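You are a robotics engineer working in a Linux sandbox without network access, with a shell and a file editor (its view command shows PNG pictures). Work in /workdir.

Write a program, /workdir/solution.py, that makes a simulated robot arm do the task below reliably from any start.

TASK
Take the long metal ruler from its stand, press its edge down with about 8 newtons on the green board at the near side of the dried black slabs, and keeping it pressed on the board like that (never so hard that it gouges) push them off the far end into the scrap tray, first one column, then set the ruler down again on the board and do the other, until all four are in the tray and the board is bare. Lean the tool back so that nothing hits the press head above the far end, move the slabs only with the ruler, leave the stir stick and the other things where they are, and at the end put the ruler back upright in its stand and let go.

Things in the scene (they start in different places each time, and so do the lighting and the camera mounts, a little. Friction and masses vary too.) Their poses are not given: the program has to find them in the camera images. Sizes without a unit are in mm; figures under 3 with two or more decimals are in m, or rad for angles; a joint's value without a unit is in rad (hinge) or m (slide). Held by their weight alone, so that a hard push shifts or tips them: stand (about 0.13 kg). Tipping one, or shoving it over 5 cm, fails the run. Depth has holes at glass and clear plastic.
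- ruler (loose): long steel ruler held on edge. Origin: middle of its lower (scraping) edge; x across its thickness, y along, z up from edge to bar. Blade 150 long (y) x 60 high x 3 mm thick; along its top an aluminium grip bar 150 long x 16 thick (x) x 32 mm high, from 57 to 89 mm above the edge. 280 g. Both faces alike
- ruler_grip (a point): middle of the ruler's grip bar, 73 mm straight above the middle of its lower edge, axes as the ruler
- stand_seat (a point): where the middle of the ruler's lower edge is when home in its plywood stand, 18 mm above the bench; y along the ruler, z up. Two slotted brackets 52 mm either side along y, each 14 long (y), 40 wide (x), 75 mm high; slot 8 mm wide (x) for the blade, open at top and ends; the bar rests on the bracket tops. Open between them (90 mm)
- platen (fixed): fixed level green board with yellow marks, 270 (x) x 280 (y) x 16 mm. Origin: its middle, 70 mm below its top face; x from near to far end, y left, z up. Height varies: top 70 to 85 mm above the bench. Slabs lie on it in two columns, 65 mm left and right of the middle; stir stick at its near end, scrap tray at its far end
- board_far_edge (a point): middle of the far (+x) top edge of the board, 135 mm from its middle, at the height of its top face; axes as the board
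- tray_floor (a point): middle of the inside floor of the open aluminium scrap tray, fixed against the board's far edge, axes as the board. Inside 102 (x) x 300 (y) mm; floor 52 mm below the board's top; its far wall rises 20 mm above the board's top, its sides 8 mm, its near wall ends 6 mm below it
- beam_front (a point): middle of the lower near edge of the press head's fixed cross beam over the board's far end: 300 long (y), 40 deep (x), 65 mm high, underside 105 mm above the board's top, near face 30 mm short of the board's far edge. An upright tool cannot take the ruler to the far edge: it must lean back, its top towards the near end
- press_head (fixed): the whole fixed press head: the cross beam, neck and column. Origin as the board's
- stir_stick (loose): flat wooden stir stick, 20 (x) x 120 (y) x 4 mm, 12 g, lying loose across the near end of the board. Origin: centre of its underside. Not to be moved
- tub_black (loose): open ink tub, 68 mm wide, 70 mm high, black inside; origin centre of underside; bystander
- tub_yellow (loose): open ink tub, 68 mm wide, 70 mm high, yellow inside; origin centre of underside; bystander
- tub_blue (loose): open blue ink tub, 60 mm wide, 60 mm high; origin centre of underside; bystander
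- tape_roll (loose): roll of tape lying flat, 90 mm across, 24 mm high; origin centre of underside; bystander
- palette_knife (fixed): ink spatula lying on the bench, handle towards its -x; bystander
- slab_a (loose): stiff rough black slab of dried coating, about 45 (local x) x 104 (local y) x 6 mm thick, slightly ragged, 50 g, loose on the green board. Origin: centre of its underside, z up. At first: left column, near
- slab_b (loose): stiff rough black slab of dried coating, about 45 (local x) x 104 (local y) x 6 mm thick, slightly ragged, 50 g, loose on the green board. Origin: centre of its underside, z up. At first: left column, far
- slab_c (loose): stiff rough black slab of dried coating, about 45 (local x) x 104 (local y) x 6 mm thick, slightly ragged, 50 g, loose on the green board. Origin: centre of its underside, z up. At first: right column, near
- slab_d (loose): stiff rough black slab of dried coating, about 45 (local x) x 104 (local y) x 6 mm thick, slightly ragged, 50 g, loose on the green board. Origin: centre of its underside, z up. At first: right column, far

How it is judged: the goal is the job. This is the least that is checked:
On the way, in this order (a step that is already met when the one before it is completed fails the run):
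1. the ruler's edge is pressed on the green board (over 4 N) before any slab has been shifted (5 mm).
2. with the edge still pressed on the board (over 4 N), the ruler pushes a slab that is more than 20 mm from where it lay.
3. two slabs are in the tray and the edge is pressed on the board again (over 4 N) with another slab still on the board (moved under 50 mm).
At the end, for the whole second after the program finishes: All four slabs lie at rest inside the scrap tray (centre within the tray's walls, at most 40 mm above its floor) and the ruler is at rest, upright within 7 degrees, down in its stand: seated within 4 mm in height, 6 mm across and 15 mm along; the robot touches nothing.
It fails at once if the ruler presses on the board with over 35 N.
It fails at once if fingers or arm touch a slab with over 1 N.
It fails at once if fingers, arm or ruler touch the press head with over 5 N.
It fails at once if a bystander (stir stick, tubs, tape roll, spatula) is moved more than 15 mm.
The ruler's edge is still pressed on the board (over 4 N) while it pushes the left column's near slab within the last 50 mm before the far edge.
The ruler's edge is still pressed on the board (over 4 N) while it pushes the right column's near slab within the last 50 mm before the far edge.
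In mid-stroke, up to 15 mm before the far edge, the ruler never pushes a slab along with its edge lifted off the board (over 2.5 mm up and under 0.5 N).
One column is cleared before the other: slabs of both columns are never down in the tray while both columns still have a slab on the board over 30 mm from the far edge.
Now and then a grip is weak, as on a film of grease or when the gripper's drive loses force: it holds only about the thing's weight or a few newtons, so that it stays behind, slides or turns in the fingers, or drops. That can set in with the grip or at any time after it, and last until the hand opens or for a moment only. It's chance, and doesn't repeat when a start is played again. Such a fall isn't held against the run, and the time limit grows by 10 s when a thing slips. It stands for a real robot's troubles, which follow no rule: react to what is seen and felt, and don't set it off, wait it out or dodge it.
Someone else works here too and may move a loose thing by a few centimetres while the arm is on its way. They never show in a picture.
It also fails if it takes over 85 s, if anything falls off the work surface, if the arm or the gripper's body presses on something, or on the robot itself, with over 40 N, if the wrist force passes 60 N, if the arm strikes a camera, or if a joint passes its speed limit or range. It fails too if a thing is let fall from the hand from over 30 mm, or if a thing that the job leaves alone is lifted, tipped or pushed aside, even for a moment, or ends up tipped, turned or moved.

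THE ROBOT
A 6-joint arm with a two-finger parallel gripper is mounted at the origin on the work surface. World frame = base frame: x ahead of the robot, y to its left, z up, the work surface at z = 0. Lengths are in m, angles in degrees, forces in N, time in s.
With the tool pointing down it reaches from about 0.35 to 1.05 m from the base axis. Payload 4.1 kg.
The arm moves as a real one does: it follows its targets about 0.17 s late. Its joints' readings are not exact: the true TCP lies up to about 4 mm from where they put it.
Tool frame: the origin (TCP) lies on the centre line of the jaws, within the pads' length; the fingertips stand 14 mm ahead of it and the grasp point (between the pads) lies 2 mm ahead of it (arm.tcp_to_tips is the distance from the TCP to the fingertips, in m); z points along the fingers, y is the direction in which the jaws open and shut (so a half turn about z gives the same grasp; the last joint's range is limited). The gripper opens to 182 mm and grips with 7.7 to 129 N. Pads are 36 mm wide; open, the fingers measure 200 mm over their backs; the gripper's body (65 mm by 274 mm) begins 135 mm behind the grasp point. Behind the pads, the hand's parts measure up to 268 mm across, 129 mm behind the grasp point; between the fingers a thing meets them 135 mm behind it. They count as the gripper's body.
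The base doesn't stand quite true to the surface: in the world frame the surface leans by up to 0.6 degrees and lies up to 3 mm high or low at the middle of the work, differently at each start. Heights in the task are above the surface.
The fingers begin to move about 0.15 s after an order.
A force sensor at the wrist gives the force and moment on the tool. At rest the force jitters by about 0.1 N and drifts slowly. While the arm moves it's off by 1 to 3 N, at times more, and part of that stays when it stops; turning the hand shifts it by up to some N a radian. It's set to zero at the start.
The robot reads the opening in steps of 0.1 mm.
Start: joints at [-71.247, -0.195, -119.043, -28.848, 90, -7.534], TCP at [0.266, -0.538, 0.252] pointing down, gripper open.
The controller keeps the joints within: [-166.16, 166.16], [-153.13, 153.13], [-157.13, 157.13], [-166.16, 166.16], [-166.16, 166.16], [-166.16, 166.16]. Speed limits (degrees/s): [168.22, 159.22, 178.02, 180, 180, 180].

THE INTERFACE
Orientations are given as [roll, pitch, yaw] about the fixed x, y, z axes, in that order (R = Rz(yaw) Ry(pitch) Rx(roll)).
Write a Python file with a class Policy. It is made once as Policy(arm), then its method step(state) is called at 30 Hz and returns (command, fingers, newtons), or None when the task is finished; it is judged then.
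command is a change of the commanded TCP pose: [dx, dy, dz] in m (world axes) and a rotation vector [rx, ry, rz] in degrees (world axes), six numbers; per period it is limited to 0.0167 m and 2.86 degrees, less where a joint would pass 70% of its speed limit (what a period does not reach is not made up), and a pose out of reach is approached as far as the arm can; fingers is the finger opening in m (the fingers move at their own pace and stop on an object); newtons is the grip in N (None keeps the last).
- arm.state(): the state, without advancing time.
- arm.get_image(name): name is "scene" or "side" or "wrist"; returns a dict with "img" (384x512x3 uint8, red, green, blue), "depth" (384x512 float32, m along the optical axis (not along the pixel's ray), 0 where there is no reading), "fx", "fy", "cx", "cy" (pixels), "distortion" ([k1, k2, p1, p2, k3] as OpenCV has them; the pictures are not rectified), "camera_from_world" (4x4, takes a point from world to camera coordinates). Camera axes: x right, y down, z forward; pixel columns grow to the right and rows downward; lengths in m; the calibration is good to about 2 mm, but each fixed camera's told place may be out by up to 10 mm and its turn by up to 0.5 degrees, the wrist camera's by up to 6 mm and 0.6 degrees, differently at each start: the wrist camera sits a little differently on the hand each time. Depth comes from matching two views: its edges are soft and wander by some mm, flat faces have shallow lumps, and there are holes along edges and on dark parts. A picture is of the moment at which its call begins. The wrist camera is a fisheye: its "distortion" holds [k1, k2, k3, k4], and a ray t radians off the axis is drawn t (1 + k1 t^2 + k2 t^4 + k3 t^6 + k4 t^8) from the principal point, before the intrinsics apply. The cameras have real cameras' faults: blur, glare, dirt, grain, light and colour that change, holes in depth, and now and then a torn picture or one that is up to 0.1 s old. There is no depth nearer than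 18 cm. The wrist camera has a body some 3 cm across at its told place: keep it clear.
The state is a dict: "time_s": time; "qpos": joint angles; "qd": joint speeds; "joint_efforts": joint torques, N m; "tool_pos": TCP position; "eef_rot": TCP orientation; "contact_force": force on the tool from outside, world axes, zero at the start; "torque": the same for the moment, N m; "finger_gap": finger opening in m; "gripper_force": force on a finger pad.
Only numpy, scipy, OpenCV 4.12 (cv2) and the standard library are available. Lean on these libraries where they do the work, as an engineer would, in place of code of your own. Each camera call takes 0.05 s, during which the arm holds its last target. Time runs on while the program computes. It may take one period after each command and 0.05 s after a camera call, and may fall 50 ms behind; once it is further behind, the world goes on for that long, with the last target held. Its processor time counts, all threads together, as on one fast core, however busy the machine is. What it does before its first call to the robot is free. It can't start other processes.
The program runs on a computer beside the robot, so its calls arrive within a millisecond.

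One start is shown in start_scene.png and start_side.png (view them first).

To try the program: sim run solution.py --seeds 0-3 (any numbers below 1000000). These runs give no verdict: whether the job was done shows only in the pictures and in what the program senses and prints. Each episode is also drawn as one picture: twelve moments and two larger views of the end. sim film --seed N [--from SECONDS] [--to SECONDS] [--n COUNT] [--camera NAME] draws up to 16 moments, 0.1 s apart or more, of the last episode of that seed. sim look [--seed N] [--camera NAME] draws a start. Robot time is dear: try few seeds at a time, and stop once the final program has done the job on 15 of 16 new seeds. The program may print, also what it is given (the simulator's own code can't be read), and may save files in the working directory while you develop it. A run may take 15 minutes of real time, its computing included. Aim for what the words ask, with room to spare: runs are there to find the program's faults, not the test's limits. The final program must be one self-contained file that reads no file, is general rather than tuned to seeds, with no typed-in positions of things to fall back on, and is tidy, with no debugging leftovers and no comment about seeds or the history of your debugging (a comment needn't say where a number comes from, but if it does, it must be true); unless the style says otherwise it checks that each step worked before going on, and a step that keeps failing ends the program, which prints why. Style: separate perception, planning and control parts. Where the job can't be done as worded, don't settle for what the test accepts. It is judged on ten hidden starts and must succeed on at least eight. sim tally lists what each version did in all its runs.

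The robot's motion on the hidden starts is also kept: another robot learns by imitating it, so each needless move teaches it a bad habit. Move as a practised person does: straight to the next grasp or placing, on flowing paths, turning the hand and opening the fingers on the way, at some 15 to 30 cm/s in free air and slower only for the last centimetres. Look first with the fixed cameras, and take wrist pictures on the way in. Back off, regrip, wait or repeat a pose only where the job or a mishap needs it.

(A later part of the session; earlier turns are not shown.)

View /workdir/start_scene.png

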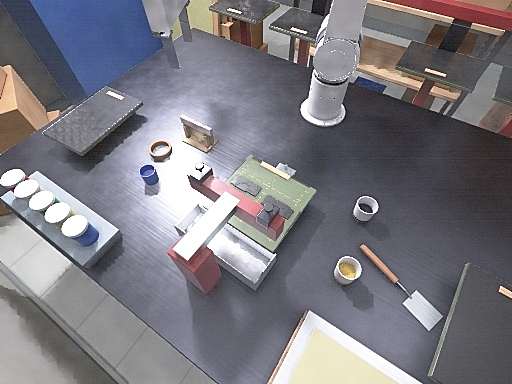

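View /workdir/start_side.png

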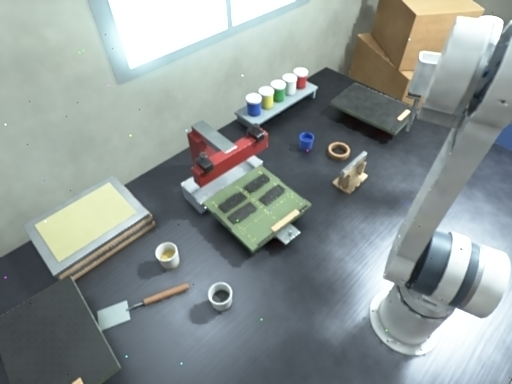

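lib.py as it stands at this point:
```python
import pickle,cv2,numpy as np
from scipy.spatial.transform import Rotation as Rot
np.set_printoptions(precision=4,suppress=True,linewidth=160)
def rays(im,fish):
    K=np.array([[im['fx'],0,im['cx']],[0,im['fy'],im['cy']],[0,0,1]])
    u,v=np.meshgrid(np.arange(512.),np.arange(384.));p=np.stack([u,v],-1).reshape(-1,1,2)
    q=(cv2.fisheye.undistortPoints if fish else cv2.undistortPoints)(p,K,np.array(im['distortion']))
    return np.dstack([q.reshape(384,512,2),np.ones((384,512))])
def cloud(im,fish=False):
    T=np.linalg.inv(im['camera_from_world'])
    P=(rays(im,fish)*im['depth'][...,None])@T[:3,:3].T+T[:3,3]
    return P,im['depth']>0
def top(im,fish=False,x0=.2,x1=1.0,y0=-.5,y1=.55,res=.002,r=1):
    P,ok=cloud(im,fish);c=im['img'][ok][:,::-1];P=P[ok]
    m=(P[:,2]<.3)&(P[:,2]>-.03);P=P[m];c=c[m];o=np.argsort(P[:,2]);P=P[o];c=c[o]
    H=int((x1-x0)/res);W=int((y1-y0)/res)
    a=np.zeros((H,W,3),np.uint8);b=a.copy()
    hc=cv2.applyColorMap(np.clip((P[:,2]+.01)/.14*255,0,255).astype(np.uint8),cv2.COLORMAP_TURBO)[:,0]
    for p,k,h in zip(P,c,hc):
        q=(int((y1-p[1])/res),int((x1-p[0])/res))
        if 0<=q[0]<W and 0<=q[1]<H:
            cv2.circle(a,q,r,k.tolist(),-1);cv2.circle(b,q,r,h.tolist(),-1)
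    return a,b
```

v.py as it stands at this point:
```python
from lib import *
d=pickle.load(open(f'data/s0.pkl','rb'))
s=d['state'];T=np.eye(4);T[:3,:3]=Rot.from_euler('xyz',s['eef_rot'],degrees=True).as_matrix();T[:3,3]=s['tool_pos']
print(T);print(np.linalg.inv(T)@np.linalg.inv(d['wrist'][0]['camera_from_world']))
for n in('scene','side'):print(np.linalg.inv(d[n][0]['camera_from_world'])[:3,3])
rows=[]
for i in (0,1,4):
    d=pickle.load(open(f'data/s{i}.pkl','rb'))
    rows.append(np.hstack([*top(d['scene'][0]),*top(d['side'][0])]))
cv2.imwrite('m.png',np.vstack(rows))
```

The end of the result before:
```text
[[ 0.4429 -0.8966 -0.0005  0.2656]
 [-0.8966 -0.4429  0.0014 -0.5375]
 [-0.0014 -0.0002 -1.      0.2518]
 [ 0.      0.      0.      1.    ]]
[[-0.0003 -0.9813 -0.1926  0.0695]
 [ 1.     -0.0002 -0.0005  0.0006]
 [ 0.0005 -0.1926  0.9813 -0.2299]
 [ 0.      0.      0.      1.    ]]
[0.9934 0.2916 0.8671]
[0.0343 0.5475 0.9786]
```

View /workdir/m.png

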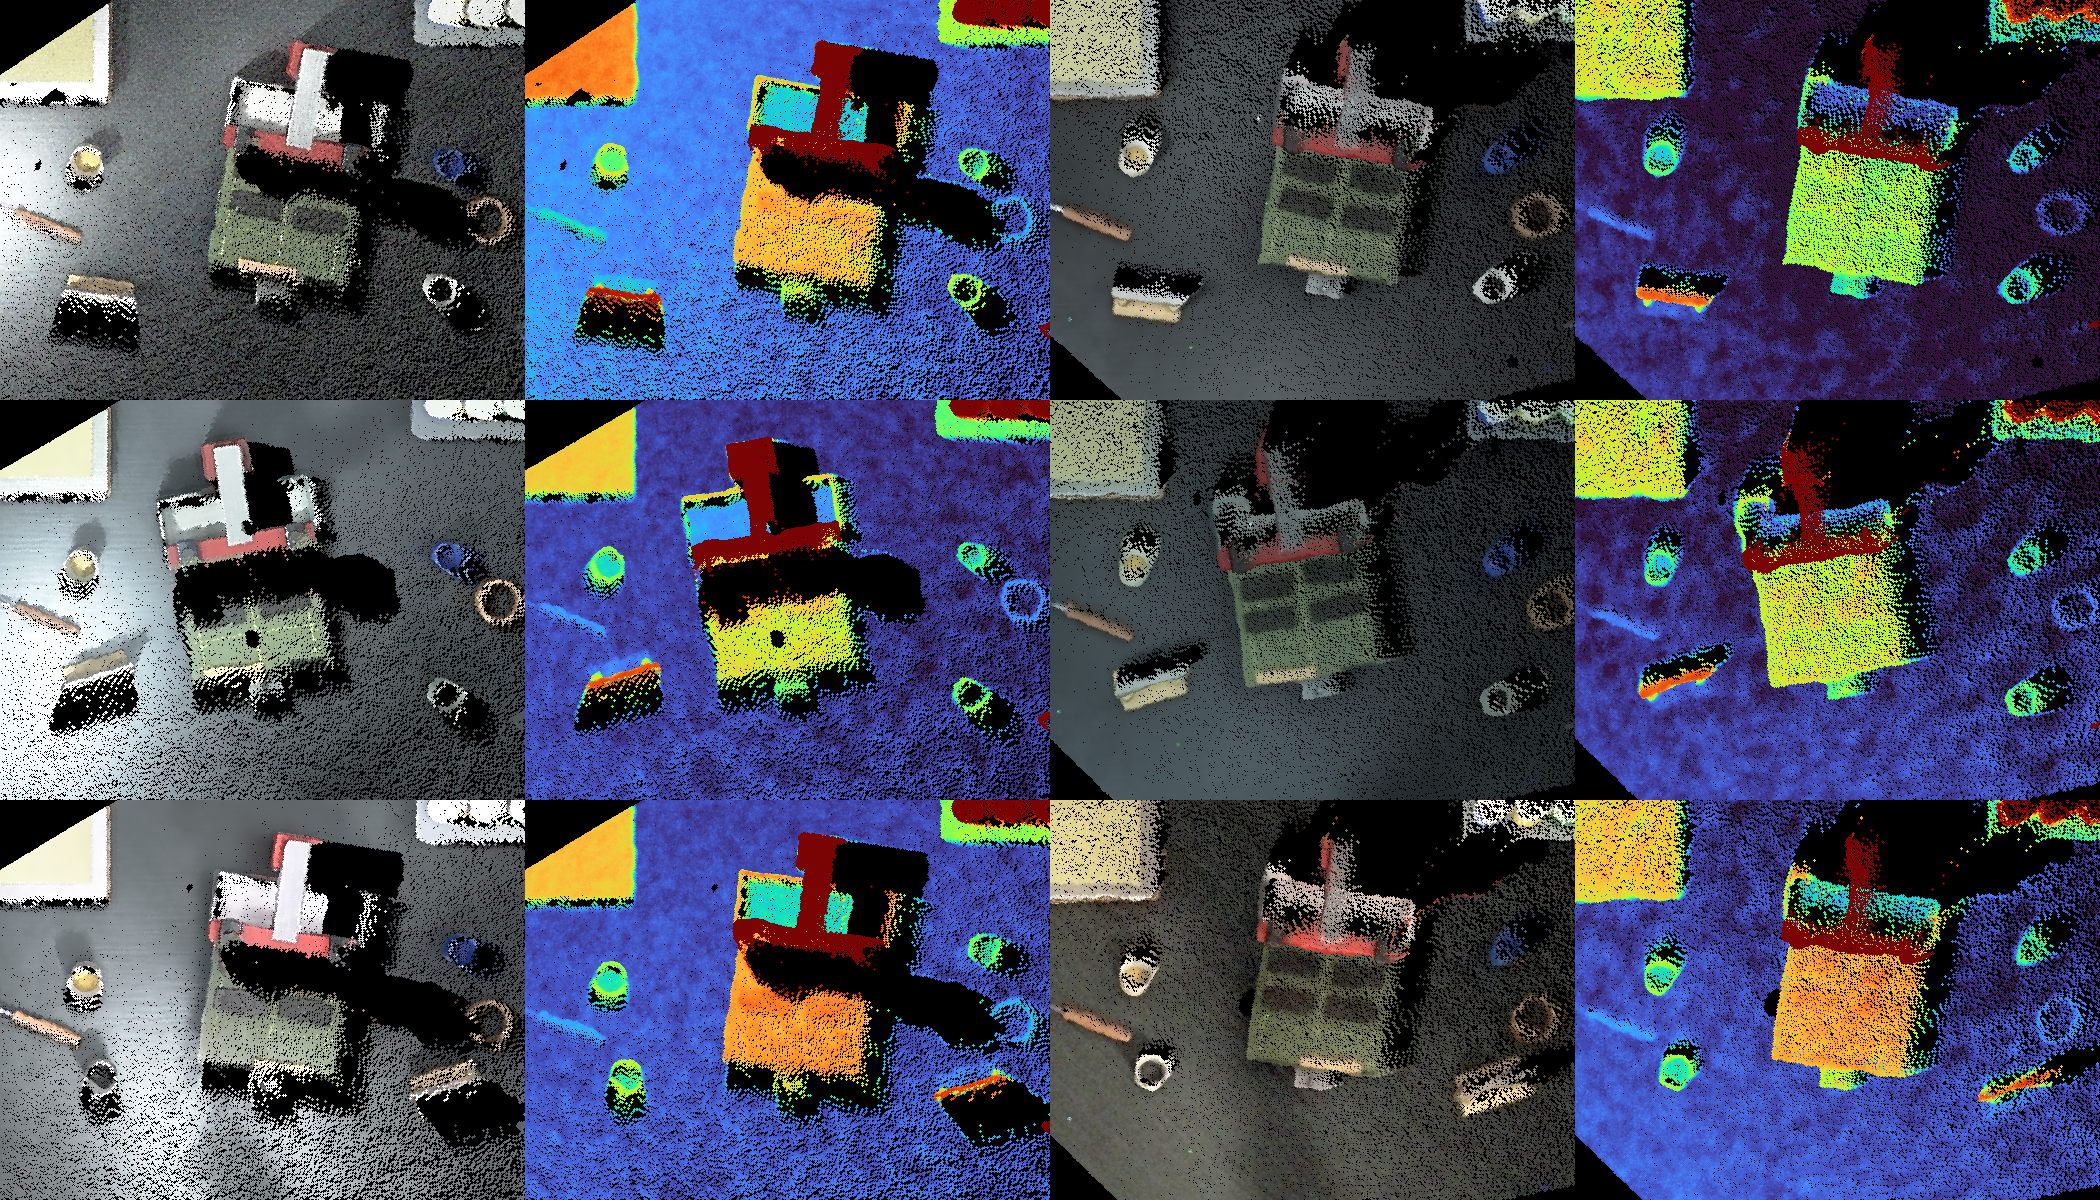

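```bash
cd /workdir; cat > ex.py <<'E'
import pickle,cv2,numpy as np
from scipy import ndimage
from scipy.spatial.transform import Rotation as Rot
E
sed -n '4,12p' lib.py >> ex.py; cat >> ex.py <<'E'
def rough(im):
    P,ok=cloud(im);c=im['img'].astype(float)
    ok&=(P[...,0]>.25)&(P[...,0]<.95)&(abs(P[...,1])<.55)
    c=cv2.blur(c,(3,3))[ok];P=P[ok];A=np.c_[P[:,:2],np.ones(len(P))];w=np.zeros(3)
    for t in(.03,.012,.006):
        m=abs(P[:,2]-A@w)<t;w=np.linalg.lstsq(A[m],P[m,2],rcond=None)[0]
    h=P[:,2]-A@w
    g=(h>.06)&(h<.095)&(c[:,1]>c[:,2]*1.15)&(c[:,1]>c[:,0]*.98)&(abs(P[:,1])<.25)&(P[:,0]<.78)
    hb=np.median(h[g]);g&=abs(h-hb)<.005
    r=cv2.minAreaRect(P[g,:2].astype(np.float32));board=(*r[0],hb,np.radians((r[2]+45)%90-45))
    Q=P[(h>.088)&(h<.125)];ij=((Q[:,:2]+1)/.008).astype(int);G=np.zeros((300,300),bool);G[ij[:,0],ij[:,1]]=1
    L,n=ndimage.label(G,np.ones((3,3)));l=L[ij[:,0],ij[:,1]];ru=None
    for k in range(1,n+1):
        q=Q[l==k,:2]
        if len(q)<50:continue
        e,v=np.linalg.eigh(np.cov(q.T));e=np.sqrt(e*12)
        if e[0]<.03 and .12<e[1]<.18 and np.linalg.norm(q.mean(0)-board[:2])>.25: ru=(*q.mean(0),np.arctan(v[1,0]/v[0,0]))
    print(board,r[1],ru,w)
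    return np.array(board),np.array(ru)
def ori(yaw,lean=0): return Rot.from_euler('z',yaw)*Rot.from_euler('y',-lean,degrees=True)*Rot.from_euler('xyz',[180,0,-90],degrees=True)
class Policy:
    def __init__(s,arm):
        s.arm=arm;s.st=arm.state();s.p=s.st['tool_pos'].copy();s.R=Rot.from_euler('xyz',s.st['eef_rot'],degrees=True);s.f=.06;s.g=s.run();s.log=[];s.ims=[];s.tag=''
    def step(s,st):
        s.st=st;s.log.append(dict(st,cmd=s.p.copy(),tag=s.tag))
        r=next(s.g,None)
        if r is None or len(s.log)%300==0: pickle.dump((s.log,s.ims),open('/workdir/data/ex.pkl','wb'))
        return r
    def to(s,p,R):
        c=np.r_[p-s.p,(R*s.R.inv()).as_rotvec(degrees=True)];s.p=np.array(p);s.R=R;return c,s.f,80
    def mv(s,p,R,T,w=10):
        p0=s.p;R0=s.R;n=int(T*30);rv=(R*R0.inv()).as_rotvec()
        for i in range(1,n+1):
            u=i/n;u=u*u*(3-2*u);yield s.to(p0+(p-p0)*u,Rot.from_rotvec(rv*u)*R0)
        for i in range(w):yield s.to(s.p,s.R)
    def snap(s,t): s.tag=t;s.ims.append((t,s.arm.state(),{n:s.arm.get_image(n) for n in('wrist','side','scene')}))
    def run(s):
        s.snap('start')
        b,r=rough(s.arm.get_image('side'));b2,r2=rough(s.arm.get_image('scene'));r=(r+r2)/2
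        for z,T in((.27,2),(.19,.7),(.135,.6),(.093,.6)):
            yield from s.mv(np.r_[r[:2],z],ori(r[2]),T);s.snap('z%g'%z)
        s.f=0;yield from s.mv(s.p,s.R,1);s.snap('closed');g=s.p.copy()
        yield from s.mv(g+[0,0,.075],s.R,1);s.snap('lift')
        yield from s.mv(g+[0,0,.13],s.R,.6);s.snap('lift2')
        B=Rot.from_euler('z',b[3])
        def at(x,y,z,l): R=ori(b[3],l);return b[:3]+B.apply([x,y,z])-R.apply([0,0,.075]),R
        yield from s.mv(*at(-.075,.08,.05,20),2.5);s.snap('over20')
        yield from s.mv(*at(-.075,.08,.015,35),1.5);s.snap('over35')
        f0=s.st['contact_force'][2]
        for i in range(200):
            yield s.to(s.p-[0,0,.00015],s.R)
            if s.st['contact_force'][2]-f0>5:break
        yield from s.mv(s.p,s.R,.5);s.snap('touch')
        for i in range(145):
            e=s.st['contact_force'][2]-f0-8
            yield s.to(s.p+B.apply([.0013*min(1,i/8),0,np.clip(e*1e-5,-2e-4,2e-4)]),s.R)
            if i in(60,110):s.snap('mid%d'%i)
        yield from s.mv(s.p,s.R,.2);s.snap('end')
        yield from s.mv(s.p+B.apply([-.02,0,.015]),s.R,.5);s.tag='up'
        yield from s.mv(*at(-.06,.0,.05,35),1.2);s.snap('back')
        yield from s.mv(g+[0,0,.13],ori(r[2]),2);s.snap('ret')
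        yield from s.mv(g+[0,0,.07],ori(r[2]),.6);s.snap('ret2')
        f0=s.st['contact_force'][2]
        for i in range(150):
            yield s.to(s.p-[0,0,.0005],s.R)
            if s.st['contact_force'][2]-f0>4:break
        yield from s.mv(s.p,s.R,.2);s.snap('in')
E
sim run ex.py --seeds 2; ls pics
```

```text
seed 2: stopped at 25.42 s: the force at the wrist passed 60 N (25.42 s)
  peaks (forces smoothed over 0.04 s; joint_speed as a share of its limit): {'wrist_N': 60.13, 'joint_speed': 0.25}
  printed:
    (0.5794220566749573, -0.009167447686195374, np.float64(0.08180790914305709), np.float64(-0.13706597708754417)) (0.27267271280288696, 0.25650084018707275) (np.float64(0.44323203677911843), np.float64(-0.31962806678540345), np.float64(-0.03882201314485058)) [ 0.0090065   0.01033837 -0.00912156]
    (0.5672892332077026, -0.014162644743919373, np.float64(0.0820789607114192), np.float64(-0.13999878323799395)) (0.276388943195343, 0.2721240222454071) (np.float64(0.42965626691971154), np.float64(-0.3299530611063378), np.float64(-0.07045256904146223)) [ 0.00107832  0.01466239 -0.00906905]
seed 2 drawn, picture: /workdir/pics/film_7_2.png
1 run
film_7_2.png
```

View /workdir/pics/film_7_2.png

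```bash
cd /workdir; cat > v.py <<'E'
from lib import *
log,ims=pickle.load(open('data/ex.pkl','rb'))
for l in log[::6]: print('%.2f'%l['time_s'],l['tag'],l['cmd'],l['tool_pos'],l['contact_force'].round(1),l['torque'].round(2),l['finger_gap'],round(l['gripper_force']),l['qpos'].round())
t=[cv2.putText(cv2.resize(i[2]['wrist']['img'][70:230,150:362,::-1],None,fx=3,fy=3,interpolation=cv2.INTER_CUBIC),i[0],(5,20),0,.7,(0,0,255),2) for i in ims]
while len(t)%3:t.append(t[0]*0)
cv2.imwrite('m.png',np.vstack([np.hstack(t[i:i+3]) for i in range(0,len(t),3)]))
E
python3 v.py
```

View /workdir/m.png

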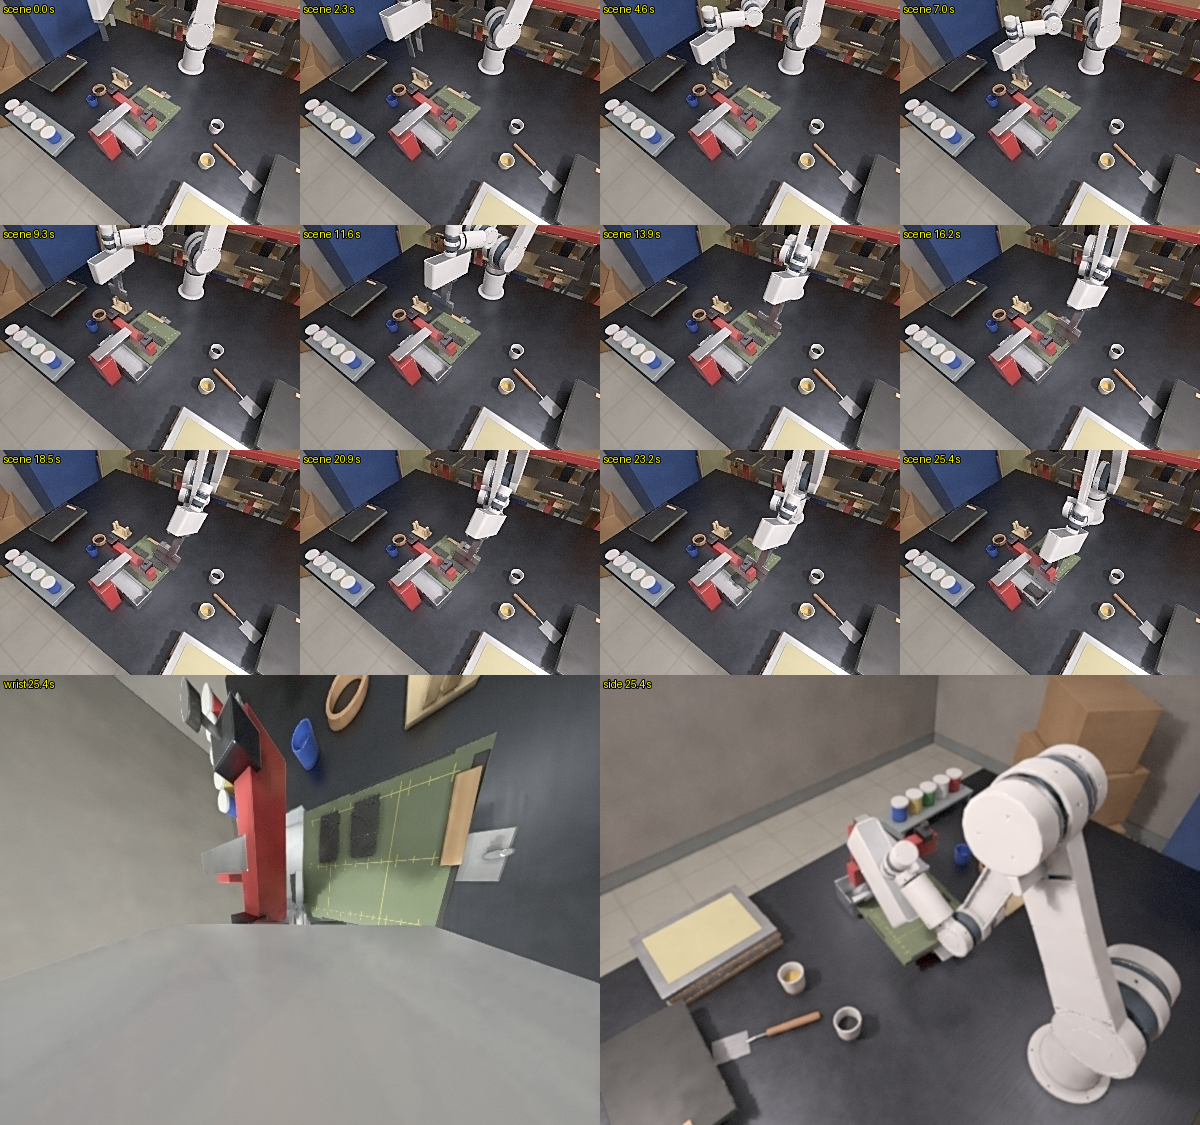

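```text
0.00  [ 0.2656 -0.5375  0.2518] [ 0.2656 -0.5375  0.2518] [0. 0. 0.] [-0.  0.  0.] 0.18214 0 [ -71.   -0. -119.  -29.   90.   -8.]
0.45 start [ 0.2704 -0.5315  0.2523] [ 0.2656 -0.5375  0.2518] [ 0.2 -0.1 -1. ] [0.01 0.01 0.02] 0.17667999999999998 0 [ -71.   -0. -119.  -29.   90.   -7.]
0.65 start [ 0.2834 -0.5154  0.2537] [ 0.2719 -0.534   0.2574] [-1.3 -0.   0.8] [-0.09  0.04 -0.01] 0.13047999999999998 0 [ -71.   -1. -119.  -29.   90.   -5.]
0.85 start [ 0.3025 -0.4916  0.2557] [ 0.2872 -0.5155  0.2587] [-0.2 -0.5 -0. ] [ 0.    0.03 -0.  ] 0.08049999999999999 0 [ -69.   -2. -120.  -29.   90.   -1.]
1.05 start [ 0.3258 -0.4626  0.2582] [ 0.3073 -0.4908  0.261 ] [-0.2 -1.1  0.3] [-0.01  0.02  0.  ] 0.06034 0 [ -66.   -4. -121.  -28.   90.    5.]
1.25 start [ 0.351  -0.4311  0.2609] [ 0.3312 -0.4614  0.2636] [-0.4 -1.2 -1. ] [0.   0.02 0.01] 0.060059999999999995 0 [ -62.   -5. -123.  -28.   90.   13.]
1.45 start [ 0.3763 -0.3997  0.2636] [ 0.3568 -0.4299  0.2664] [ 0.2  0.3 -2. ] [0.02 0.   0.01] 0.060059999999999995 0 [ -58.   -7. -124.  -27.   90.   21.]
1.65 start [ 0.3995 -0.3707  0.2661] [ 0.3821 -0.3987  0.2691] [-0.4  0.  -0.3] [ 0.04 -0.   -0.  ] 0.060059999999999995 0 [ -54.   -8. -124.  -27.   90.   29.]
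1.85 start [ 0.4187 -0.3469  0.2681] [ 0.4049 -0.3705  0.2716] [ 0.3  0.1 -0.7] [ 0.06 -0.02  0.01] 0.060059999999999995 0 [ -51.   -9. -124.  -26.   90.   37.]
2.05 start [ 0.4317 -0.3307  0.2695] [ 0.4228 -0.3474  0.2728] [ 0.4 -0.8  0.2] [ 0.06 -0.03  0.01] 0.060059999999999995 0 [ -48.   -9. -124.  -26.   90.   43.]
2.25 start [ 0.4364 -0.3248  0.27  ] [ 0.4337 -0.3319  0.2725] [-0.8 -0.4  0.3] [ 0.06 -0.04  0.  ] 0.060059999999999995 0 [ -46.   -9. -124.  -26.   90.   47.]
2.45 start [ 0.4364 -0.3248  0.27  ] [ 0.4369 -0.3262  0.2718] [-0.2 -0.3 -0.2] [ 0.03 -0.02  0.01] 0.060059999999999995 0 [ -45.   -9. -124.  -25.   90.   48.]
2.80 z0.27 [ 0.4364 -0.3248  0.268 ] [ 0.437  -0.3254  0.2716] [-0.2 -0.4 -0.2] [0.01 0.   0.01] 0.060059999999999995 0 [ -45.   -9. -124.  -25.   90.   48.]
3.00 z0.27 [ 0.4364 -0.3248  0.244 ] [ 0.4369 -0.3251  0.2673] [ 0.1 -0.7  2. ] [0.02 0.   0.  ] 0.060059999999999995 0 [ -45.   -9. -125.  -26.   90.   48.]
3.20 z0.27 [ 0.4364 -0.3248  0.2107] [ 0.4367 -0.3248  0.2395] [-0.9 -1.   0.7] [ 0.01 -0.01  0.01] 0.060059999999999995 0 [ -45.   -7. -127.  -31.   90.   48.]
3.40 z0.27 [ 0.4364 -0.3248  0.1905] [ 0.4359 -0.3241  0.2072] [-0.2 -0.4 -0.1] [ 0.   -0.01  0.01] 0.060059999999999995 0 [ -45.   -4. -130.  -36.   90.   48.]
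3.60 z0.27 [ 0.4364 -0.3248  0.19  ] [ 0.4357 -0.3238  0.1914] [-0.3 -0.3 -0.3] [0.01 0.   0.01] 0.060059999999999995 0 [ -45.   -2. -131.  -38.   90.   48.]
3.95 z0.19 [ 0.4364 -0.3248  0.1895] [ 0.4369 -0.3257  0.192 ] [-0.2 -0.1  0.4] [ 0.01 -0.    0.01] 0.060059999999999995 0 [ -45.   -2. -131.  -39.   90.   48.]
4.15 z0.19 [ 0.4364 -0.3248  0.1715] [ 0.4371 -0.3259  0.188 ] [-1.  -0.2  1.3] [ 0.02 -0.01  0.  ] 0.060059999999999995 0 [ -45.   -2. -131.  -40.   90.   48.]
4.35 z0.19 [ 0.4364 -0.3248  0.1454] [ 0.4368 -0.3256  0.1667] [-0.9 -0.2 -0.4] [ 0.02 -0.01  0.  ] 0.060059999999999995 0 [ -45.    1. -133.  -43.   90.   48.]
4.55 z0.19 [ 0.4364 -0.3248  0.135 ] [ 0.4356 -0.3244  0.1417] [-0.3  0.1 -1.2] [ 0.01 -0.01  0.  ] 0.060059999999999995 0 [ -45.    4. -134.  -47.   90.   48.]
4.75 z0.19 [ 0.4364 -0.3248  0.135 ] [ 0.436  -0.3248  0.1352] [ 0.1 -0.4  0.2] [-0.   -0.02  0.  ] 0.060059999999999995 0 [ -45.    5. -134.  -49.   90.   48.]
5.10 z0.135 [ 0.4364 -0.3248  0.1319] [ 0.4366 -0.3254  0.1358] [ 0.1 -0.4 -0.6] [0.02 0.02 0.  ] 0.060059999999999995 0 [ -45.    5. -134.  -49.   90.   48.]
5.30 z0.135 [ 0.4364 -0.3248  0.114 ] [ 0.4376 -0.3264  0.131 ] [-0.4 -0.   0. ] [ 0.01 -0.01  0.01] 0.060059999999999995 0 [ -45.    5. -135.  -50.   90.   48.]
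5.50 z0.135 [ 0.4364 -0.3248  0.0961] [ 0.4364 -0.3252  0.1102] [-1.7 -0.4 -0.4] [0.01 0.   0.  ] 0.060059999999999995 0 [ -45.    8. -136.  -54.   90.   48.]
5.70 z0.135 [ 0.4364 -0.3248  0.093 ] [ 0.4355 -0.3244  0.0944] [ 0.1 -0.2 -0.7] [ 0.02 -0.    0.01] 0.060059999999999995 0 [ -45.   10. -136.  -56.   90.   48.]
5.90 z0.135 [ 0.4364 -0.3248  0.093 ] [ 0.4364 -0.3252  0.0936] [-0.2 -0.5  0.3] [ 0.01 -0.01  0.01] 0.060059999999999995 0 [ -45.   11. -136.  -57.   90.   48.]
6.25 z0.093 [ 0.4364 -0.3248  0.093 ] [ 0.4365 -0.3254  0.0938] [-0.4 -0.3  0.1] [0.03 0.01 0.  ] 0.059079999999999994 0 [ -45.   11. -136.  -57.   90.   48.]
6.45 z0.093 [ 0.4364 -0.3248  0.093 ] [ 0.4365 -0.3254  0.0938] [-4.7 -0.9  2.3] [-0.07  0.92 -0.02] 0.016659999999999998 1 [ -45.   11. -136.  -57.   90.   48.]
6.65 z0.093 [ 0.4364 -0.3248  0.093 ] [ 0.4365 -0.3253  0.0937] [-0.5 -0.3 -3. ] [ 0.08 -0.    0.  ] 0.01568 80 [ -45.   11. -136.  -57.   90.   48.]
6.85 z0.093 [ 0.4364 -0.3248  0.093 ] [ 0.4365 -0.3254  0.0938] [-0.3 -0.4 -2.7] [ 0.07 -0.03  0.01] 0.01568 80 [ -45.   11. -136.  -57.   90.   48.]
7.05 z0.093 [ 0.4364 -0.3248  0.093 ] [ 0.4365 -0.3253  0.0937] [-0.4 -0.4 -2.7] [ 0.07 -0.02  0.01] 0.01568 80 [ -45.   11. -136.  -57.   90.   48.]
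7.25 z0.093 [ 0.4364 -0.3248  0.093 ] [ 0.4365 -0.3253  0.0937] [-0.4 -0.3 -2.9] [ 0.07 -0.01  0.01] 0.01568 80 [ -45.   11. -136.  -57.   90.   48.]
7.60 closed [ 0.4364 -0.3248  0.0932] [ 0.4365 -0.3253  0.0937] [-0.4 -0.2 -2.7] [ 0.07 -0.02  0.01] 0.01568 80 [ -45.   11. -136.  -57.   90.   48.]
7.80 closed [ 0.4364 -0.3248  0.1033] [ 0.4366 -0.3254  0.0943] [ 0.4 -1.3 -1.8] [-0.12 -0.19  0.01] 0.01568 80 [ -45.   11. -136.  -57.   90.   48.]
8.00 closed [ 0.4364 -0.3248  0.123 ] [ 0.4323 -0.3212  0.1026] [-0.6  0.4 -3.3] [ 0.14 -0.09  0.01] 0.01568 80 [ -45.    9. -136.  -54.   90.   48.]
8.20 closed [ 0.4364 -0.3248  0.1451] [ 0.434  -0.3229  0.1256] [ 0.  -1.  -2.3] [ 0.04 -0.05  0.01] 0.01568 80 [ -45.    6. -135.  -50.   90.   48.]
8.40 closed [ 0.4364 -0.3248  0.1624] [ 0.4343 -0.3232  0.1471] [ 0.6 -0.2 -2.7] [ 0.06 -0.03 -0.  ] 0.01568 80 [ -45.    3. -134.  -47.   90.   48.]
8.60 closed [ 0.4364 -0.3248  0.168 ] [ 0.4356 -0.3245  0.1638] [ 0.5 -0.4 -3. ] [ 0.06 -0.02  0.01] 0.01568 80 [ -45.    1. -133.  -44.   90.   48.]
8.80 closed [ 0.4364 -0.3248  0.168 ] [ 0.4362 -0.3251  0.1681] [-0.  -0.5 -2.9] [ 0.06 -0.02  0.01] 0.01568 80 [ -45.    0. -133.  -43.   90.   48.]
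9.15 lift [ 0.4364 -0.3248  0.1721] [ 0.4363 -0.3251  0.1683] [ 0.3 -0.7 -3.1] [ 0.05 -0.05  0.01] 0.01568 80 [ -45.    0. -132.  -43.   90.   48.]
9.35 lift [ 0.4364 -0.3248  0.1955] [ 0.4355 -0.3244  0.1759] [ 0.6  0.2 -3.1] [ 0.07 -0.    0.01] 0.01568 80 [ -45.   -1. -132.  -41.   90.   48.]
9.55 lift [ 0.4364 -0.3248  0.2189] [ 0.4366 -0.3254  0.2018] [ 1.  -0.5 -3.7] [ 0.07 -0.02  0.01] 0.01568 80 [ -45.   -3. -130.  -37.   90.   48.]
9.75 lift [ 0.4364 -0.3248  0.223 ] [ 0.4374 -0.3263  0.2225] [ 0.4 -1.  -1.9] [ 0.05 -0.03  0.  ] 0.01568 80 [ -45.   -5. -129.  -34.   90.   48.]
9.95 lift [ 0.4364 -0.3248  0.223 ] [ 0.4365 -0.3253  0.2236] [-0.3 -0.4 -3.3] [ 0.08 -0.01  0.02] 0.01568 80 [ -45.   -5. -128.  -33.   90.   48.]
10.30 lift2 [ 0.4371 -0.3196  0.2227] [ 0.4363 -0.325   0.2234] [-0.6 -1.6 -3.2] [-0.07  0.07  0.01] 0.01568 80 [ -45.   -5. -128.  -33.   90.   48.]
10.50 lift2 [ 0.4396 -0.301   0.2218] [ 0.4397 -0.3186  0.2265] [-0.2 -1.3 -1.5] [-0.06 -0.05  0.01] 0.01568 80 [ -44.   -6. -129.  -33.   90.   49.]
10.70 lift2 [ 0.4435 -0.2713  0.2203] [ 0.441  -0.2958  0.2232] [ 0.4  1.1 -3. ] [0.01 0.07 0.01] 0.01568 80 [ -43.   -8. -131.  -35.   91.   51.]
10.90 lift2 [ 0.4486 -0.2331  0.2184] [ 0.445  -0.2639  0.2211] [-0.5 -1.1 -0.7] [0.03 0.12 0.01] 0.01568 80 [ -40.  -10. -134.  -37.   92.   54.]
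11.10 lift2 [ 0.4545 -0.1888  0.2161] [ 0.4502 -0.2244  0.219 ] [-2.6 -0.7 -2.6] [0.06 0.2  0.01] 0.01568 80 [ -37.  -13. -138.  -40.   92.   57.]
11.30 lift2 [ 0.4608 -0.1409  0.2137] [ 0.4561 -0.1797  0.2169] [-1.3 -0.5 -2. ] [0.08 0.3  0.01] 0.01568 80 [ -33.  -15. -142.  -43.   93.   62.]
11.50 lift2 [ 0.4673 -0.092   0.2112] [ 0.4625 -0.1318  0.2146] [-1.1  0.2 -3.5] [0.1  0.4  0.01] 0.01568 80 [ -27.  -17. -145.  -47.   93.   68.]
11.70 lift2 [ 0.4736 -0.0445  0.2088] [ 0.4696 -0.0813  0.2123] [-0.3  0.8 -3. ] [0.11 0.53 0.01] 0.01568 80 [ -21.  -18. -148.  -52.   93.   75.]
11.90 lift2 [ 0.4794 -0.001   0.2066] [ 0.4764 -0.0338  0.213 ] [-0.8 -0.5 -1. ] [0.14 0.62 0.03] 0.01568 80 [ -15.  -18. -150.  -57.   92.   82.]
12.10 lift2 [0.4843 0.036  0.2047] [0.4814 0.0088 0.2108] [-0.4  0.6 -3.4] [0.18 0.72 0.03] 0.01568 80 [  -9.  -16. -152.  -63.   91.   88.]
12.30 lift2 [0.488  0.064  0.2033] [0.4855 0.0445 0.2087] [ 0.1 -0.6 -2.3] [0.21 0.78 0.03] 0.01568 80 [  -4.  -13. -152.  -67.   89.   94.]
12.50 lift2 [0.4902 0.0805 0.2025] [0.4884 0.0707 0.207 ] [ 0.1 -1.1 -2.7] [0.28 0.85 0.06] 0.01568 80 [   0.  -11. -153.  -71.   88.   97.]
12.70 lift2 [0.4906 0.0838 0.2023] [0.4894 0.0826 0.2035] [-0.2 -0.4 -2.1] [0.26 0.87 0.06] 0.01568 80 [   2.  -10. -153.  -73.   87.  100.]
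12.90 lift2 [0.4906 0.0838 0.2023] [0.4896 0.0837 0.2023] [-0.5 -0.3 -2.7] [0.19 0.86 0.01] 0.01568 80 [   3.   -9. -153.  -73.   86.  100.]
13.25 over20 [0.4903 0.0839 0.2013] [0.4899 0.0833 0.2022] [-0.6  0.1 -2.7] [0.2  0.9  0.01] 0.01568 80 [   3.   -9. -153.  -73.   86.  100.]
13.45 over20 [0.4885 0.0841 0.1967] [0.4937 0.0833 0.2053] [-0.2 -0.4 -1.8] [0.18 0.79 0.03] 0.01568 80 [   3.   -8. -153.  -75.   86.  100.]
13.65 over20 [0.4857 0.0845 0.1895] [0.4914 0.0839 0.1997] [ 0.1 -0.8 -1.9] [0.2  0.98 0.01] 0.01568 80 [   3.   -6. -155.  -81.   86.  100.]
13.85 over20 [0.4823 0.085  0.181 ] [0.4907 0.085  0.1922] [-0.9 -1.3 -3.5] [0.2  1.19 0.  ] 0.01568 80 [   4.   -1. -157.  -90.   85.  101.]
14.05 over20 [0.479  0.0854 0.1724] [0.5001 0.0891 0.1876] [-0.3 -0.3 -2. ] [0.24 1.15 0.02] 0.01568 80 [   5.    5. -157.  -98.   84.  101.]
14.25 over20 [0.476  0.0859 0.1649] [0.5086 0.0932 0.1809] [-0.6 -0.1 -2.6] [0.27 1.24 0.03] 0.01568 80 [   6.   11. -157. -107.   83.  102.]
14.45 over20 [0.474  0.0861 0.1598] [0.5136 0.0962 0.1733] [-0.4 -0.3 -2.5] [0.28 1.33 0.04] 0.01568 80 [   7.   18. -157. -115.   82.  103.]
14.65 over20 [0.4734 0.0862 0.1582] [0.5152 0.0976 0.1674] [-0.6  0.2 -2.4] [0.3  1.41 0.03] 0.01568 80 [   7.   22. -157. -121.   81.  103.]
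14.85 over20 [0.4734 0.0862 0.1582] [0.5145 0.0978 0.1665] [-0.6 -0.2 -2.8] [0.3  1.4  0.02] 0.01568 80 [   7.   23. -157. -122.   81.  103.]
15.20 over35 [0.4734 0.0862 0.1578] [0.514  0.0976 0.1671] [-0.4  0.  -2.7] [0.3  1.42 0.02] 0.01568 80 [   7.   23. -157. -123.   81.  103.]
15.40 over35 [0.4734 0.0862 0.1569] [0.5139 0.0975 0.1663] [-0.4 -0.3 -2.2] [0.3  1.41 0.01] 0.01568 80 [   7.   23. -157. -123.   81.  103.]
15.60 over35 [0.4734 0.0862 0.156 ] [0.5137 0.0975 0.1648] [-0.7 -0.3 -2.3] [0.29 1.41 0.01] 0.01568 80 [   7.   24. -157. -123.   81.  103.]
15.80 over35 [0.4734 0.0862 0.1551] [0.5136 0.0975 0.1639] [-0.4  0.  -2.2] [0.29 1.41 0.02] 0.01568 80 [   7.   24. -157. -123.   81.  103.]
16.00 over35 [0.4734 0.0862 0.1542] [0.5134 0.0975 0.1629] [-0.6 -0.4 -2.4] [0.3  1.41 0.02] 0.01568 80 [   7.   24. -157. -124.   81.  103.]
16.20 over35 [0.4734 0.0862 0.1533] [0.5133 0.0975 0.1619] [-0.4 -0.3 -2.4] [0.3  1.4  0.02] 0.01568 80 [   7.   24. -157. -124.   81.  103.]
16.40 over35 [0.4734 0.0862 0.1524] [0.5132 0.0975 0.161 ] [-0.1 -0.4 -2.6] [0.3  1.4  0.02] 0.01568 80 [   7.   25. -157. -124.   81.  103.]
16.60 over35 [0.4734 0.0862 0.1515] [0.5131 0.0974 0.16  ] [-0.4 -0.4 -2.4] [0.3  1.4  0.02] 0.01568 80 [   7.   25. -157. -125.   81.  103.]
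16.80 over35 [0.4734 0.0862 0.1506] [0.5129 0.0974 0.159 ] [-0.6 -0.5 -2.6] [0.29 1.41 0.01] 0.01568 80 [   7.   25. -157. -125.   81.  103.]
17.00 over35 [0.4734 0.0862 0.1497] [0.5128 0.0974 0.158 ] [-0.2 -0.7 -2.7] [0.29 1.4  0.02] 0.01568 80 [   7.   26. -157. -125.   81.  103.]
17.20 over35 [0.4734 0.0862 0.1488] [0.5127 0.0974 0.157 ] [-0.6 -0.3 -2.7] [0.3  1.41 0.01] 0.01568 80 [   7.   26. -157. -125.   81.  103.]
17.40 over35 [0.4734 0.0862 0.1479] [0.5125 0.0973 0.156 ] [-0.5 -0.2 -2.5] [0.31 1.4  0.02] 0.01568 80 [   7.   26. -157. -126.   81.  103.]
17.60 over35 [0.4734 0.0862 0.147 ] [0.5124 0.0973 0.1551] [-0.8 -0.5 -2.7] [ 0.3   1.52 -0.01] 0.01568 80 [   7.   26. -157. -126.   81.  103.]
17.80 over35 [0.4734 0.0862 0.1461] [0.5137 0.0975 0.1549] [-0.5 -0.5 -2.4] [0.29 1.39 0.01] 0.01568 80 [   7.   27. -157. -126.   81.  103.]
18.00 over35 [0.4734 0.0862 0.1452] [0.5137 0.0975 0.154 ] [-0.5 -0.4 -2.4] [0.3  1.41 0.01] 0.01568 80 [   7.   27. -157. -127.   81.  103.]
18.20 over35 [0.4734 0.0862 0.1443] [0.5137 0.0975 0.1531] [-0.3 -0.4 -2.3] [0.29 1.41 0.02] 0.01568 80 [   7.   27. -157. -127.   81.  103.]
18.40 over35 [0.4734 0.0862 0.1434] [0.5137 0.0975 0.1522] [-0.4 -0.2 -2.4] [0.3  1.41 0.02] 0.01568 80 [   7.   28. -157. -127.   81.  103.]
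18.60 over35 [0.4734 0.0862 0.1425] [0.5137 0.0975 0.1514] [-0.5 -0.1 -2.7] [0.29 1.41 0.01] 0.01568 80 [   7.   28. -157. -127.   81.  103.]
18.80 over35 [0.4734 0.0862 0.1416] [0.5137 0.0975 0.1504] [-0.3 -0.1 -2.3] [0.29 1.41 0.02] 0.01568 80 [   7.   28. -157. -128.   81.  103.]
19.00 over35 [0.4734 0.0862 0.1407] [0.5137 0.0975 0.1496] [-0.4 -0.  -2.8] [0.29 1.41 0.01] 0.01568 80 [   7.   29. -157. -128.   81.  103.]
19.20 over35 [0.4734 0.0862 0.1398] [0.5139 0.0975 0.1491] [-2.6 -0.5  2. ] [ 0.17  1.1  -0.06] 0.01568 80 [   7.   29. -157. -128.   81.  103.]
19.40 over35 [0.4734 0.0862 0.1396] [0.5142 0.0976 0.1489] [-5.3 -1.   8.4] [-0.06  0.78 -0.21] 0.01568 80 [   7.   29. -157. -128.   81.  103.]
19.60 over35 [0.4734 0.0862 0.1396] [0.5142 0.0975 0.1489] [-5.1 -1.   7.9] [-0.08  0.78 -0.21] 0.01568 80 [   7.   29. -157. -129.   81.  103.]
19.80 over35 [0.4734 0.0862 0.1396] [0.5142 0.0975 0.1489] [-5.1 -1.   7.8] [-0.07  0.79 -0.21] 0.01568 80 [   7.   29. -157. -129.   81.  103.]
20.00 over35 [0.4734 0.0862 0.1396] [0.5142 0.0975 0.1489] [-5.  -1.   7.7] [-0.06  0.8  -0.22] 0.01568 80 [   7.   29. -157. -129.   81.  103.]
20.35 touch [0.4744 0.0861 0.1397] [0.5142 0.0975 0.1489] [-5.1 -1.   7.7] [-0.06  0.79 -0.21] 0.01568 80 [   7.   29. -157. -129.   81.  103.]
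20.55 touch [0.4805 0.0852 0.1396] [0.5163 0.0978 0.1498] [-0.8 -0.2 -1.6] [0.29 1.37 0.02] 0.01568 80 [   7.   29. -157. -128.   81.  103.]
20.75 touch [0.4883 0.0842 0.1394] [0.5225 0.0986 0.1488] [-5.3 -1.   9. ] [-0.26  0.69 -0.35] 0.01568 80 [   7.   29. -156. -128.   81.  103.]
20.95 touch [0.496  0.0831 0.1398] [0.5298 0.0995 0.1487] [-8.8 -2.4 16.9] [-0.61  0.11 -0.55] 0.01568 80 [   7.   29. -155. -127.   81.  103.]
21.15 touch [0.5037 0.082  0.1405] [0.5375 0.0983 0.1488] [-8.6  1.5 15.1] [0.63 0.19 0.26] 0.01568 80 [   7.   29. -154. -126.   81.  102.]
21.35 touch [0.5114 0.081  0.141 ] [0.5449 0.097  0.1489] [-7.1  0.7 12. ] [0.3  0.5  0.02] 0.01568 80 [   7.   29. -153. -124.   81.  102.]
21.55 touch [0.5192 0.0799 0.1414] [0.5525 0.096  0.149 ] [-6.4  0.3  9.9] [ 0.3   0.69 -0.02] 0.01568 80 [   7.   29. -152. -123.   81.  102.]
```

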